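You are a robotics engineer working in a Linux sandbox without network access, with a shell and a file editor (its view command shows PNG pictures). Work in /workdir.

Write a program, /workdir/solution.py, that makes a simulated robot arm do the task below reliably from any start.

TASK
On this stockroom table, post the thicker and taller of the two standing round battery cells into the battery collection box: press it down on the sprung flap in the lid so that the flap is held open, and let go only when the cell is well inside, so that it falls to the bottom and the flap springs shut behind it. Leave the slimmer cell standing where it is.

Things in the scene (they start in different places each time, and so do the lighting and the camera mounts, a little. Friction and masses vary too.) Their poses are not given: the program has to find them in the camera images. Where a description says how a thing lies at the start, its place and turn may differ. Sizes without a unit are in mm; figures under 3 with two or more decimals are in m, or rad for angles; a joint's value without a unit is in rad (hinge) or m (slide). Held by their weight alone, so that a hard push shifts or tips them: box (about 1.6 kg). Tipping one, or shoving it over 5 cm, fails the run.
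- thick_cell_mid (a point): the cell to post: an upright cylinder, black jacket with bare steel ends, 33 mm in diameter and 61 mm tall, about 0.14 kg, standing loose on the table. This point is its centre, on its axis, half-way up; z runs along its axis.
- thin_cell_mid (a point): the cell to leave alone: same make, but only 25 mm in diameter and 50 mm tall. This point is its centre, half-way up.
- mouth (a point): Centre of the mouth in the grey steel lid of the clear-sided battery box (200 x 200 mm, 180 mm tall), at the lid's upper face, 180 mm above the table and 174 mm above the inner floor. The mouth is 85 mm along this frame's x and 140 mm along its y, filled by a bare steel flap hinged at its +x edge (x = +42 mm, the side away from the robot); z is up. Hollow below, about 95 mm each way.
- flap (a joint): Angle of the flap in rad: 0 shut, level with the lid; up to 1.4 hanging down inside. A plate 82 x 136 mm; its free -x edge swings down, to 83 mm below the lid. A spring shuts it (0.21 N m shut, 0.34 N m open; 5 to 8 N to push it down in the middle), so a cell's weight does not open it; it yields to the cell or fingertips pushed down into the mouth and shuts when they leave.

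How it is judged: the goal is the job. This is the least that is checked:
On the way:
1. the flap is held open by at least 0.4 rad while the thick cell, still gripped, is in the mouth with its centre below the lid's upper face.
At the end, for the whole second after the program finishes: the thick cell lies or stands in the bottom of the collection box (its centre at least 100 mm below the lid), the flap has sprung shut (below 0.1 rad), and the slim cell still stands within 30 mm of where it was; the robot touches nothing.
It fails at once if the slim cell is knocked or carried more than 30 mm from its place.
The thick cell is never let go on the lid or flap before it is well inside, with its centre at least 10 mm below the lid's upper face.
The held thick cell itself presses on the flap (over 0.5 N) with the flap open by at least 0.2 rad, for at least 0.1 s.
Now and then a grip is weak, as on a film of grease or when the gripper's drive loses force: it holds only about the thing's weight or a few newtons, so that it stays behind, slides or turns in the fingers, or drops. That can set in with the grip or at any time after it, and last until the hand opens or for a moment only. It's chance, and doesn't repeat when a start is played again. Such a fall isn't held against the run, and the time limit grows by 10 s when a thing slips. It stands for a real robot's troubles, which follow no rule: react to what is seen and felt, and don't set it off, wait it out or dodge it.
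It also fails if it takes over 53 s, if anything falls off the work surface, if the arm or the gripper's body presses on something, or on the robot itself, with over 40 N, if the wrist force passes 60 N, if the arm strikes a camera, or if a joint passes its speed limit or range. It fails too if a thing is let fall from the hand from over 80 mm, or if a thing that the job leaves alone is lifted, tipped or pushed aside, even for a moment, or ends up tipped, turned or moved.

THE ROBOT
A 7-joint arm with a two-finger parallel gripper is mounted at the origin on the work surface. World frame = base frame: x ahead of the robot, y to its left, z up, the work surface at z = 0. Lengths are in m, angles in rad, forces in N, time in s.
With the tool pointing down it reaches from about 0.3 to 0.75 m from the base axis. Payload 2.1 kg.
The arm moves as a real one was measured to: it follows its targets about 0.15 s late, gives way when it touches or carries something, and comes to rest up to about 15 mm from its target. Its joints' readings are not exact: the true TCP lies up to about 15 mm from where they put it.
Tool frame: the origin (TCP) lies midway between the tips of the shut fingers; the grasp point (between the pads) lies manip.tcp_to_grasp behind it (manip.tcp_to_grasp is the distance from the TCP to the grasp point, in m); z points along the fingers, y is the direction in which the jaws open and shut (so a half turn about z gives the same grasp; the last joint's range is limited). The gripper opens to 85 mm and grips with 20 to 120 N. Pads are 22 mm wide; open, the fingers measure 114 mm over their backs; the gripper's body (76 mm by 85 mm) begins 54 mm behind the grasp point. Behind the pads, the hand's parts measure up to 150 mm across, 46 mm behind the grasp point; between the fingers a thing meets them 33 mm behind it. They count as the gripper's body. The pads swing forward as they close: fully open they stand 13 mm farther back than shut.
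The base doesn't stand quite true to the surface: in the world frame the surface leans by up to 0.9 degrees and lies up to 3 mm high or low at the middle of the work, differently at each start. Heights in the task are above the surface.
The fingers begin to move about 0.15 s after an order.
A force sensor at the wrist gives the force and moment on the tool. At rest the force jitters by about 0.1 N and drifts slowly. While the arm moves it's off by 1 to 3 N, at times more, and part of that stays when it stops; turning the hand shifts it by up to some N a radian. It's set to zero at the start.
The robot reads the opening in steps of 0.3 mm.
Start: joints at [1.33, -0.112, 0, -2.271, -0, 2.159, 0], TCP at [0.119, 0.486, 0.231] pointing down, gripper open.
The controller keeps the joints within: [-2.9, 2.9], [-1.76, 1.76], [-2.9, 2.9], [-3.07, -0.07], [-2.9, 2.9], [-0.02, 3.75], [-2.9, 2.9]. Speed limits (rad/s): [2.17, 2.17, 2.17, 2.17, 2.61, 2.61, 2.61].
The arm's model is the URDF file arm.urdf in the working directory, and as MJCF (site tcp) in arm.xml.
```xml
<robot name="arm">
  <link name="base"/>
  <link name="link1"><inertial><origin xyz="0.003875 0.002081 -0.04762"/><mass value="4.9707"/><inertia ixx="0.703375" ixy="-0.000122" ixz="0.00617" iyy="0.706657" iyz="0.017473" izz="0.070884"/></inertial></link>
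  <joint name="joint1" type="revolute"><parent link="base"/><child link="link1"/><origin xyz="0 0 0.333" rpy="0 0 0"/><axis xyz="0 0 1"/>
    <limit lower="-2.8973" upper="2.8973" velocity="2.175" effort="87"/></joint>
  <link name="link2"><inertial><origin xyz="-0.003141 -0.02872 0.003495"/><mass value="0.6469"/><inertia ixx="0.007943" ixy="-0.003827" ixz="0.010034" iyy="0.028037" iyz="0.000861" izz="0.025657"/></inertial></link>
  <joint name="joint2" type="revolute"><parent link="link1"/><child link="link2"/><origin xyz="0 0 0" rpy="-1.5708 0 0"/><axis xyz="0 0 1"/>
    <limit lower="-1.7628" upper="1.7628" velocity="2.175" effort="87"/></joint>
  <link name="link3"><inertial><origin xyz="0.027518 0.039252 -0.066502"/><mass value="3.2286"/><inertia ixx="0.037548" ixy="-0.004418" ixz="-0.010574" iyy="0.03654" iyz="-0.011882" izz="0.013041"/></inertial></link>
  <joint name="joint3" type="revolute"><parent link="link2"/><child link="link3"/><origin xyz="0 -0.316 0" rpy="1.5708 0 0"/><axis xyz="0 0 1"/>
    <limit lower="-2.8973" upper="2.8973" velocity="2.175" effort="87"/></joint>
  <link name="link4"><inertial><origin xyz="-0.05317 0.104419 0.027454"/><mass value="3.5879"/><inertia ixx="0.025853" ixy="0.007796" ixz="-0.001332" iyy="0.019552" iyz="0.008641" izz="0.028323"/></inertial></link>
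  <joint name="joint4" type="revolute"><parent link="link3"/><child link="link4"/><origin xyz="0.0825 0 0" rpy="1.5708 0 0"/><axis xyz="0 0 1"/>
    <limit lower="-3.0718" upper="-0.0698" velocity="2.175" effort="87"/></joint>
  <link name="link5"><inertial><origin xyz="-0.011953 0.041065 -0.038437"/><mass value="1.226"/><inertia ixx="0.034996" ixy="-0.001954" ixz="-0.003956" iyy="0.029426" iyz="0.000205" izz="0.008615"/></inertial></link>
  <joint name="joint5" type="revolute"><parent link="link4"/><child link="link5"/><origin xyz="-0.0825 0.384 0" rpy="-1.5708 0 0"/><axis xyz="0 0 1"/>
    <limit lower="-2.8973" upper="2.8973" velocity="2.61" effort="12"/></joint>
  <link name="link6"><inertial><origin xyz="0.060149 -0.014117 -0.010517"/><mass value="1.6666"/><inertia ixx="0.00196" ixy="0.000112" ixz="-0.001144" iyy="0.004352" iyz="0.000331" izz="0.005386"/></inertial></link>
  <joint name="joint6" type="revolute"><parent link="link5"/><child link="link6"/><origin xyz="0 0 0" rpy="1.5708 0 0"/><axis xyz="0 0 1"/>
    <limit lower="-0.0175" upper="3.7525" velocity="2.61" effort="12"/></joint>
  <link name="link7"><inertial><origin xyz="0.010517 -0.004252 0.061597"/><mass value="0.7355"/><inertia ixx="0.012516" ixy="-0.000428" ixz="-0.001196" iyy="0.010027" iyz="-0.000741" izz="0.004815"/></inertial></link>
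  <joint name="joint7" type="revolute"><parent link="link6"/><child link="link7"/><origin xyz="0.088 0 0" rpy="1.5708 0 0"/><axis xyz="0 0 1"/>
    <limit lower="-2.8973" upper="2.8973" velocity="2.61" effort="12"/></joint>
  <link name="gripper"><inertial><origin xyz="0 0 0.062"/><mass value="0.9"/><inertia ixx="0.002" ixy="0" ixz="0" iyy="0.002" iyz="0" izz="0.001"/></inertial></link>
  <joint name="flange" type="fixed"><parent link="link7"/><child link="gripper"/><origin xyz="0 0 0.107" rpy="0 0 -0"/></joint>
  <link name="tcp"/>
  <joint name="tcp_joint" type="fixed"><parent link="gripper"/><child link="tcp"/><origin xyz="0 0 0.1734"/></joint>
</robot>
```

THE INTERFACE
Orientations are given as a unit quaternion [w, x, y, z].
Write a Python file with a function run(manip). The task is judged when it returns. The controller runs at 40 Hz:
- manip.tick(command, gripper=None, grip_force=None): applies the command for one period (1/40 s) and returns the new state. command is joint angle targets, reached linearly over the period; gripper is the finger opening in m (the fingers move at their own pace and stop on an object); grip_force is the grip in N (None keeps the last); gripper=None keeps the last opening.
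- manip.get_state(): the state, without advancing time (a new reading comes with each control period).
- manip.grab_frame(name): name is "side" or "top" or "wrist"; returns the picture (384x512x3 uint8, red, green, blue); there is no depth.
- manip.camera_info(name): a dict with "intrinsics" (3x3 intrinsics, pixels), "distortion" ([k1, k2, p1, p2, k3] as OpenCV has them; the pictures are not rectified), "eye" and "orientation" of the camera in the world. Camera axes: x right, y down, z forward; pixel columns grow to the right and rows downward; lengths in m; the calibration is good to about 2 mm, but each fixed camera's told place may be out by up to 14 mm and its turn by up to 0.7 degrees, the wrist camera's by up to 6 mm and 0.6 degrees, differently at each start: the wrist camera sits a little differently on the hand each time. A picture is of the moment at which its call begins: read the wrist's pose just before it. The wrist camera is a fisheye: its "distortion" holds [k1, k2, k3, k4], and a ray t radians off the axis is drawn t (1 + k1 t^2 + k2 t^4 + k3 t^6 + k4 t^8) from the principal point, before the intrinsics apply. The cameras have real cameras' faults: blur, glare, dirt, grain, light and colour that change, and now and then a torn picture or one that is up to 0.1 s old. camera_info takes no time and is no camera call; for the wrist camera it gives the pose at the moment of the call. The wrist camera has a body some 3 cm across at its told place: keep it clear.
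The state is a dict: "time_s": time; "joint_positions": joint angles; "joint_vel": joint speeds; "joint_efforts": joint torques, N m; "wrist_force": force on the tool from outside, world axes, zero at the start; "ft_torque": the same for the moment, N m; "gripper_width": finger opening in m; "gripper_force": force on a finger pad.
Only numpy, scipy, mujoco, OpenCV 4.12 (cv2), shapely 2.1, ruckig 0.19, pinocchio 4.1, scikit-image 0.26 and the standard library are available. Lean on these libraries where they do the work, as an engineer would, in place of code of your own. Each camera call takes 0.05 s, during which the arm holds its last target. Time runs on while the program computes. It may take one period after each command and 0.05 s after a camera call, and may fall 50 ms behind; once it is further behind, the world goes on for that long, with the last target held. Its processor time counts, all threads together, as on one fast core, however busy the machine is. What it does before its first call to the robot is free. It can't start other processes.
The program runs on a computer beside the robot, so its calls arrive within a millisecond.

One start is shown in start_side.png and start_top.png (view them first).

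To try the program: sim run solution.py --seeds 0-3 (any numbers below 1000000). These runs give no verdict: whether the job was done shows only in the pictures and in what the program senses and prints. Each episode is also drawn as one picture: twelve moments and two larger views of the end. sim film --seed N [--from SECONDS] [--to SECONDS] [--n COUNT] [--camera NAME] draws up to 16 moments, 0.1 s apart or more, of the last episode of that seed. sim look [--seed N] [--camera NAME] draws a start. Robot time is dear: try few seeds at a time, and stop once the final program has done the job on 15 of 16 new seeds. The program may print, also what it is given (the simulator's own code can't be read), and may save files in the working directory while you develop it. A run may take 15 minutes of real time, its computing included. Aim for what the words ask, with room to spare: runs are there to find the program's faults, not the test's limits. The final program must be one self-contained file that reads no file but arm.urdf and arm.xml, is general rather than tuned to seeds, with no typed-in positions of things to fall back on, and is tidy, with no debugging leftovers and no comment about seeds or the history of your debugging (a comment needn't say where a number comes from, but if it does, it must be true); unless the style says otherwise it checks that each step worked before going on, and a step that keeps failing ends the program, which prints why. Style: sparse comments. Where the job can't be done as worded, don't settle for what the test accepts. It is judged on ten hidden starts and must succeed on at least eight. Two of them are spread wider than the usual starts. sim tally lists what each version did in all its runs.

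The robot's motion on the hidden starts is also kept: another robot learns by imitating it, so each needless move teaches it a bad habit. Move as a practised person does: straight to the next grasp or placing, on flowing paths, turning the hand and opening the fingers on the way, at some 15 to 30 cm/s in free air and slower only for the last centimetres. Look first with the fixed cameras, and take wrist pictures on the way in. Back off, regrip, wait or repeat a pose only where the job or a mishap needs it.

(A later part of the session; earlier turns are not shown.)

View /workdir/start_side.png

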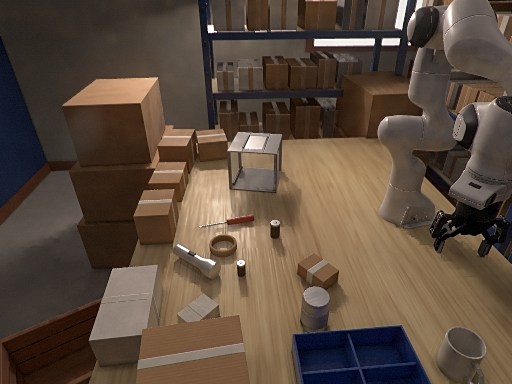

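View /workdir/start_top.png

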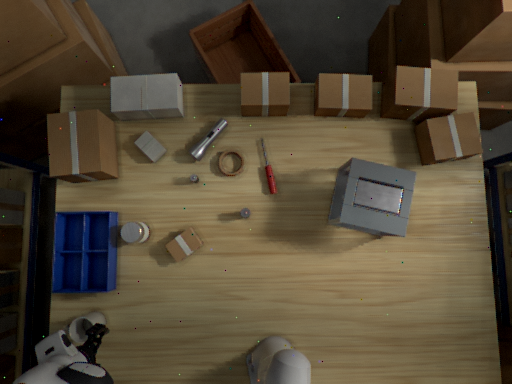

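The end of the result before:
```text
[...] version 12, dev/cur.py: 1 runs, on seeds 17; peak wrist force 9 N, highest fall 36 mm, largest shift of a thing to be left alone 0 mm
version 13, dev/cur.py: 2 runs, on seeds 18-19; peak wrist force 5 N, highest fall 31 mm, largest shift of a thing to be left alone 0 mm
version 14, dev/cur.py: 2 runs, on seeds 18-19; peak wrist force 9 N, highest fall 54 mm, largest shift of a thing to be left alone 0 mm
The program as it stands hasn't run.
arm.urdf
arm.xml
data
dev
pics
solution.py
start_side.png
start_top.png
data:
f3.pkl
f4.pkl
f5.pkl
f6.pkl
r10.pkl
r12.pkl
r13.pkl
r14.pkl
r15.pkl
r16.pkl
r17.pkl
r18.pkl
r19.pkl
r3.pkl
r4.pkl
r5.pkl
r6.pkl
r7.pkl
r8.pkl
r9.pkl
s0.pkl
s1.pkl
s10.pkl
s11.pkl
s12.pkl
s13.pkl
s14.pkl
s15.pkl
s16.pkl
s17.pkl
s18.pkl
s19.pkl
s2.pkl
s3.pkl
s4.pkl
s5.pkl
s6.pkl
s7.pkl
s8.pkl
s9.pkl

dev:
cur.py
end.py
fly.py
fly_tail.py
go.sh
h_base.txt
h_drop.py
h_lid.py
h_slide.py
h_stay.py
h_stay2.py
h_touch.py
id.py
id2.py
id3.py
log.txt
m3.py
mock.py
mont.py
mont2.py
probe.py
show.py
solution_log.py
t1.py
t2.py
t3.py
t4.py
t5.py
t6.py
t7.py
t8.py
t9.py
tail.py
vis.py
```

```bash
cd /workdir && cat dev/t9.py; cat dev/mock.py; cat dev/show.py
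```

```text
import sys,pickle,time; sys.path.insert(0,'.'); sys.path.insert(0,'dev')
import solution as S
from solution import *
from show import fk
np.set_printoptions(precision=3,suppress=True,linewidth=170)
S.log=lambda *a:print('  ',*a)
for s in (12,13,16,18,19):
    d=pickle.load(open(f'data/r{s}.pkl','rb')); print(s)
    T=[p for p in d['pics'] if p['name']=='top']; Sd=[p for p in d['pics'] if p['name']=='side']
    V=lambda P:View(np.median([p['img'] for p in P],0),P[0]['info'])
    top=V(T[:3]); plan=Plan(top,.055); L=find_thick_cell(top,plan,V(Sd[:3])); plan.erase(L[0].spot)
    find_newcomer(plan,Plan(V(T[3:6]),.055),np.array([.119,.486,0]))
cal=np.median(d['mount'],0)
for p in d['pics']:
    if p['name']=='wrist' and 15<p['state']['time_s']<17:
        v=View(p['img'],p['info'],True);P,R=fk(p['state']['joint_positions']);v.eye-=R@cal
        see_standing_cell(v,np.array([.62,-.2,.246]),.045)
"""Offline kinematic stand-in: checks control flow only."""
import sys,pickle,time; sys.path.insert(0,'.'); sys.path.insert(0,'dev')
import numpy as np, solution as S
from show import fk
np.set_printoptions(precision=2,suppress=True,linewidth=170)
S.log=lambda *a:None
class M:
    def __init__(s,seed,fault,rng):
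        s.d=pickle.load(open(f'data/s{seed}.pkl','rb')); s.q=s.d['state']['joint_positions'].copy(); s.c=[s.q.copy()]*4; s.t=0; s.w=.085; s.g=[.085]*6; s.F=0; s.v=0; s.fault=fault; s.held=False; s.cell=None; s.path=[]; s.rng=rng; s.slid=False
    def get_state(s):
        p=fk(s.q)[0]; f=np.zeros(3)
        if s.held and getattr(s,'down',0) and p[2]<.025: f[2]=(.025-p[2])*1000
        return dict(time_s=s.t,joint_positions=s.q.copy(),wrist_force=f,gripper_width=s.w,gripper_force=s.F)
    def camera_info(s,n): return s.d[n]['info']
    def grab_frame(s,n): s.tick(s.c[-1]); s.tick(s.c[-1]); return s.d[n]['imgs'][0]
    def tick(s,q,gripper=None,grip_force=None):
        s.c.append(np.array(q)); dq=.3*(s.c[-4]-s.q); s.q+=dq; s.v=max(s.v,np.abs(dq/.025/np.array([2.17]*4+[2.61]*3)).max()); s.t+=.025
        s.g.append(s.g[-1] if gripper is None else gripper); p=fk(s.q)[0]; s.path.append(p)
        g=s.g[-6]; near=s.cell is not None and np.linalg.norm(p-s.cell)<.04
        if g==0 and near and .028<s.w<.036: s.held=True
        if g>.04 and s.held: s.held=False; s.cell=S.at_height(p,.0165 if job.held==S.CROSSWISE else .03); s.down=0
        if s.held and s.fault in('drop','lid') and p[2]>.25: s.held=False; s.cell=np.array([*s.rng.uniform([.33,-.05],[.68,.35]),.0165]) if s.fault=='drop' else s.box[:3]+[0,0,.0165]; s.fault=None
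        if s.held and s.fault=='stay' and p[2]>.06: s.held=False; s.fault=None; s.w=.02
        s.w=max(s.w+np.clip(g-s.w,-.004,.004),.031 if s.held else 0); s.F=80*s.held
        if s.t>70: raise RuntimeError('timeout')
        return s.get_state()
for seed in range(int(sys.argv[1]),int(sys.argv[2])):
  for fault in (None,'stay','drop','slide','lid'):
    rng=np.random.default_rng(seed); m=M(seed,fault,rng); job=S.Job(m,S.mujoco.MjModel.from_xml_path('arm.xml'))
    def stand(v,near,r):
        if m.cell is not None and (m.cell[2]<.02 or .19<m.cell[2]<.205): return None
        if m.cell is None: m.cell=S.at_height(near+[.015,-.01,0],.03)
        return m.cell+[0,0,.031]
    def mouth(v,near,r): return m.box
    def flap(v,mo):
        z=job.arm.tcp[2]
        if z>.222: return 0.
        if m.fault=='slide' or m.slid and z>.15 and getattr(m,'down',0): m.fault=None; m.slid=True; m.down=1; return 0.
        return np.arctan((.22-z)/.0335)
    h=rng.uniform(0,np.pi)
    S.see_standing_cell=stand;S.see_mouth=mouth;S.see_flap_angle=flap
    S.see_lying_cell=lambda v,near,r,t=None:np.r_[m.cell[:2],near[2],near[3] if t is None else h]
    def fallen(*a):
        c=m.cell-(job.offset if m.cell[2]<.1 else job.mouth[:3]-job.box_spot); e=job.top_eye; return e+(c-e)*(.055-e[2])/(c[2]-e[2])
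    S.find_newcomer=fallen
    sv=job.survey
    def survey(): sv(); m.box=job.mouth+[.01,.012,0,.04]
    job.survey=survey; out=[]; S.print=lambda x:out.append(x[:48])
    try: job.run()
    except (S.Failure,S.Mishap) as e: out.append('STOP '+str(e))
    P=np.array(m.path); print(seed,fault,'t=%.1f v=%.2f zmin=%.3f'%(m.t,m.v,P[:,2].min()),out)
    if m.v>.7:
        C=np.array(m.c[4:]); d=np.abs(np.diff(C,axis=0)); i,j=np.unravel_index(d.argmax(),d.shape); print('   fast at',round(i*.025,2),'joint',j,C[i-4:i+3,j],C[i],P[i])
import pickle,cv2,numpy as np,sys,mujoco
sys.path.insert(0,'.')
np.set_printoptions(precision=1,suppress=True,linewidth=190)
m=mujoco.MjModel.from_xml_path('arm.xml');D=mujoco.MjData(m)
def fk(q):
    D.qpos[:]=q;mujoco.mj_kinematics(m,D);return D.site_xpos[0].copy(),D.site_xmat[0].reshape(3,3).copy()
if __name__=='__main__':
    s=sys.argv[1]; t0,t1=float(sys.argv[2]),float(sys.argv[3]); k=int(sys.argv[4])
    d=pickle.load(open(f'data/r{s}.pkl','rb'))
    t=[];prev=None
    for p in d['pics']:
        if not t0<=p['state']['time_s']<=t1: continue
        if p['name']!='wrist' and p['name']==prev: continue
        prev=p['name']
        im=(255*(p['img']/255.)**.7).astype(np.uint8)[...,::-1].copy()
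        cv2.putText(im,'%.2f z%.3f'%(p['state']['time_s'],fk(p['state']['joint_positions'])[0][2]),(3,15),0,.6,(0,255,0),2); t.append(im)
    t=t[::max(1,-(-len(t)//20))]
    while len(t)%4: t.append(t[0]*0)
    if t: cv2.imwrite('pics/m_f.png',np.vstack([np.hstack(t[i:i+4]) for i in range(0,len(t),4)]))
    L=d['log'];T=np.array([l[0]['time_s'] for l in L]);P=np.array([fk(l[0]['joint_positions'])[0] for l in L]);A=np.array([l[2] for l in L])
    V=np.linalg.norm(np.gradient(P,T,axis=0),axis=1)
    if k:
      for i in range(0,len(L),k):
        st,q,aim,aR,trim,g=L[i]
        if not t0<=T[i]<=t1: continue
        p,R=fk(st['joint_positions']); ad=np.array([np.interp(T[i]-.15,T,a) for a in A.T])
        print('%.2f'%T[i],p*1000,'v%3d'%(V[i]*1000),'err',(p-ad)*1000,'tilt',np.degrees(R[:2,2]),'trim',trim[:3]*1000,'F',st['wrist_force'],'M',st['ft_torque']*100,'w%.1f %.0f'%(st['gripper_width']*1000,st['gripper_force']))
```

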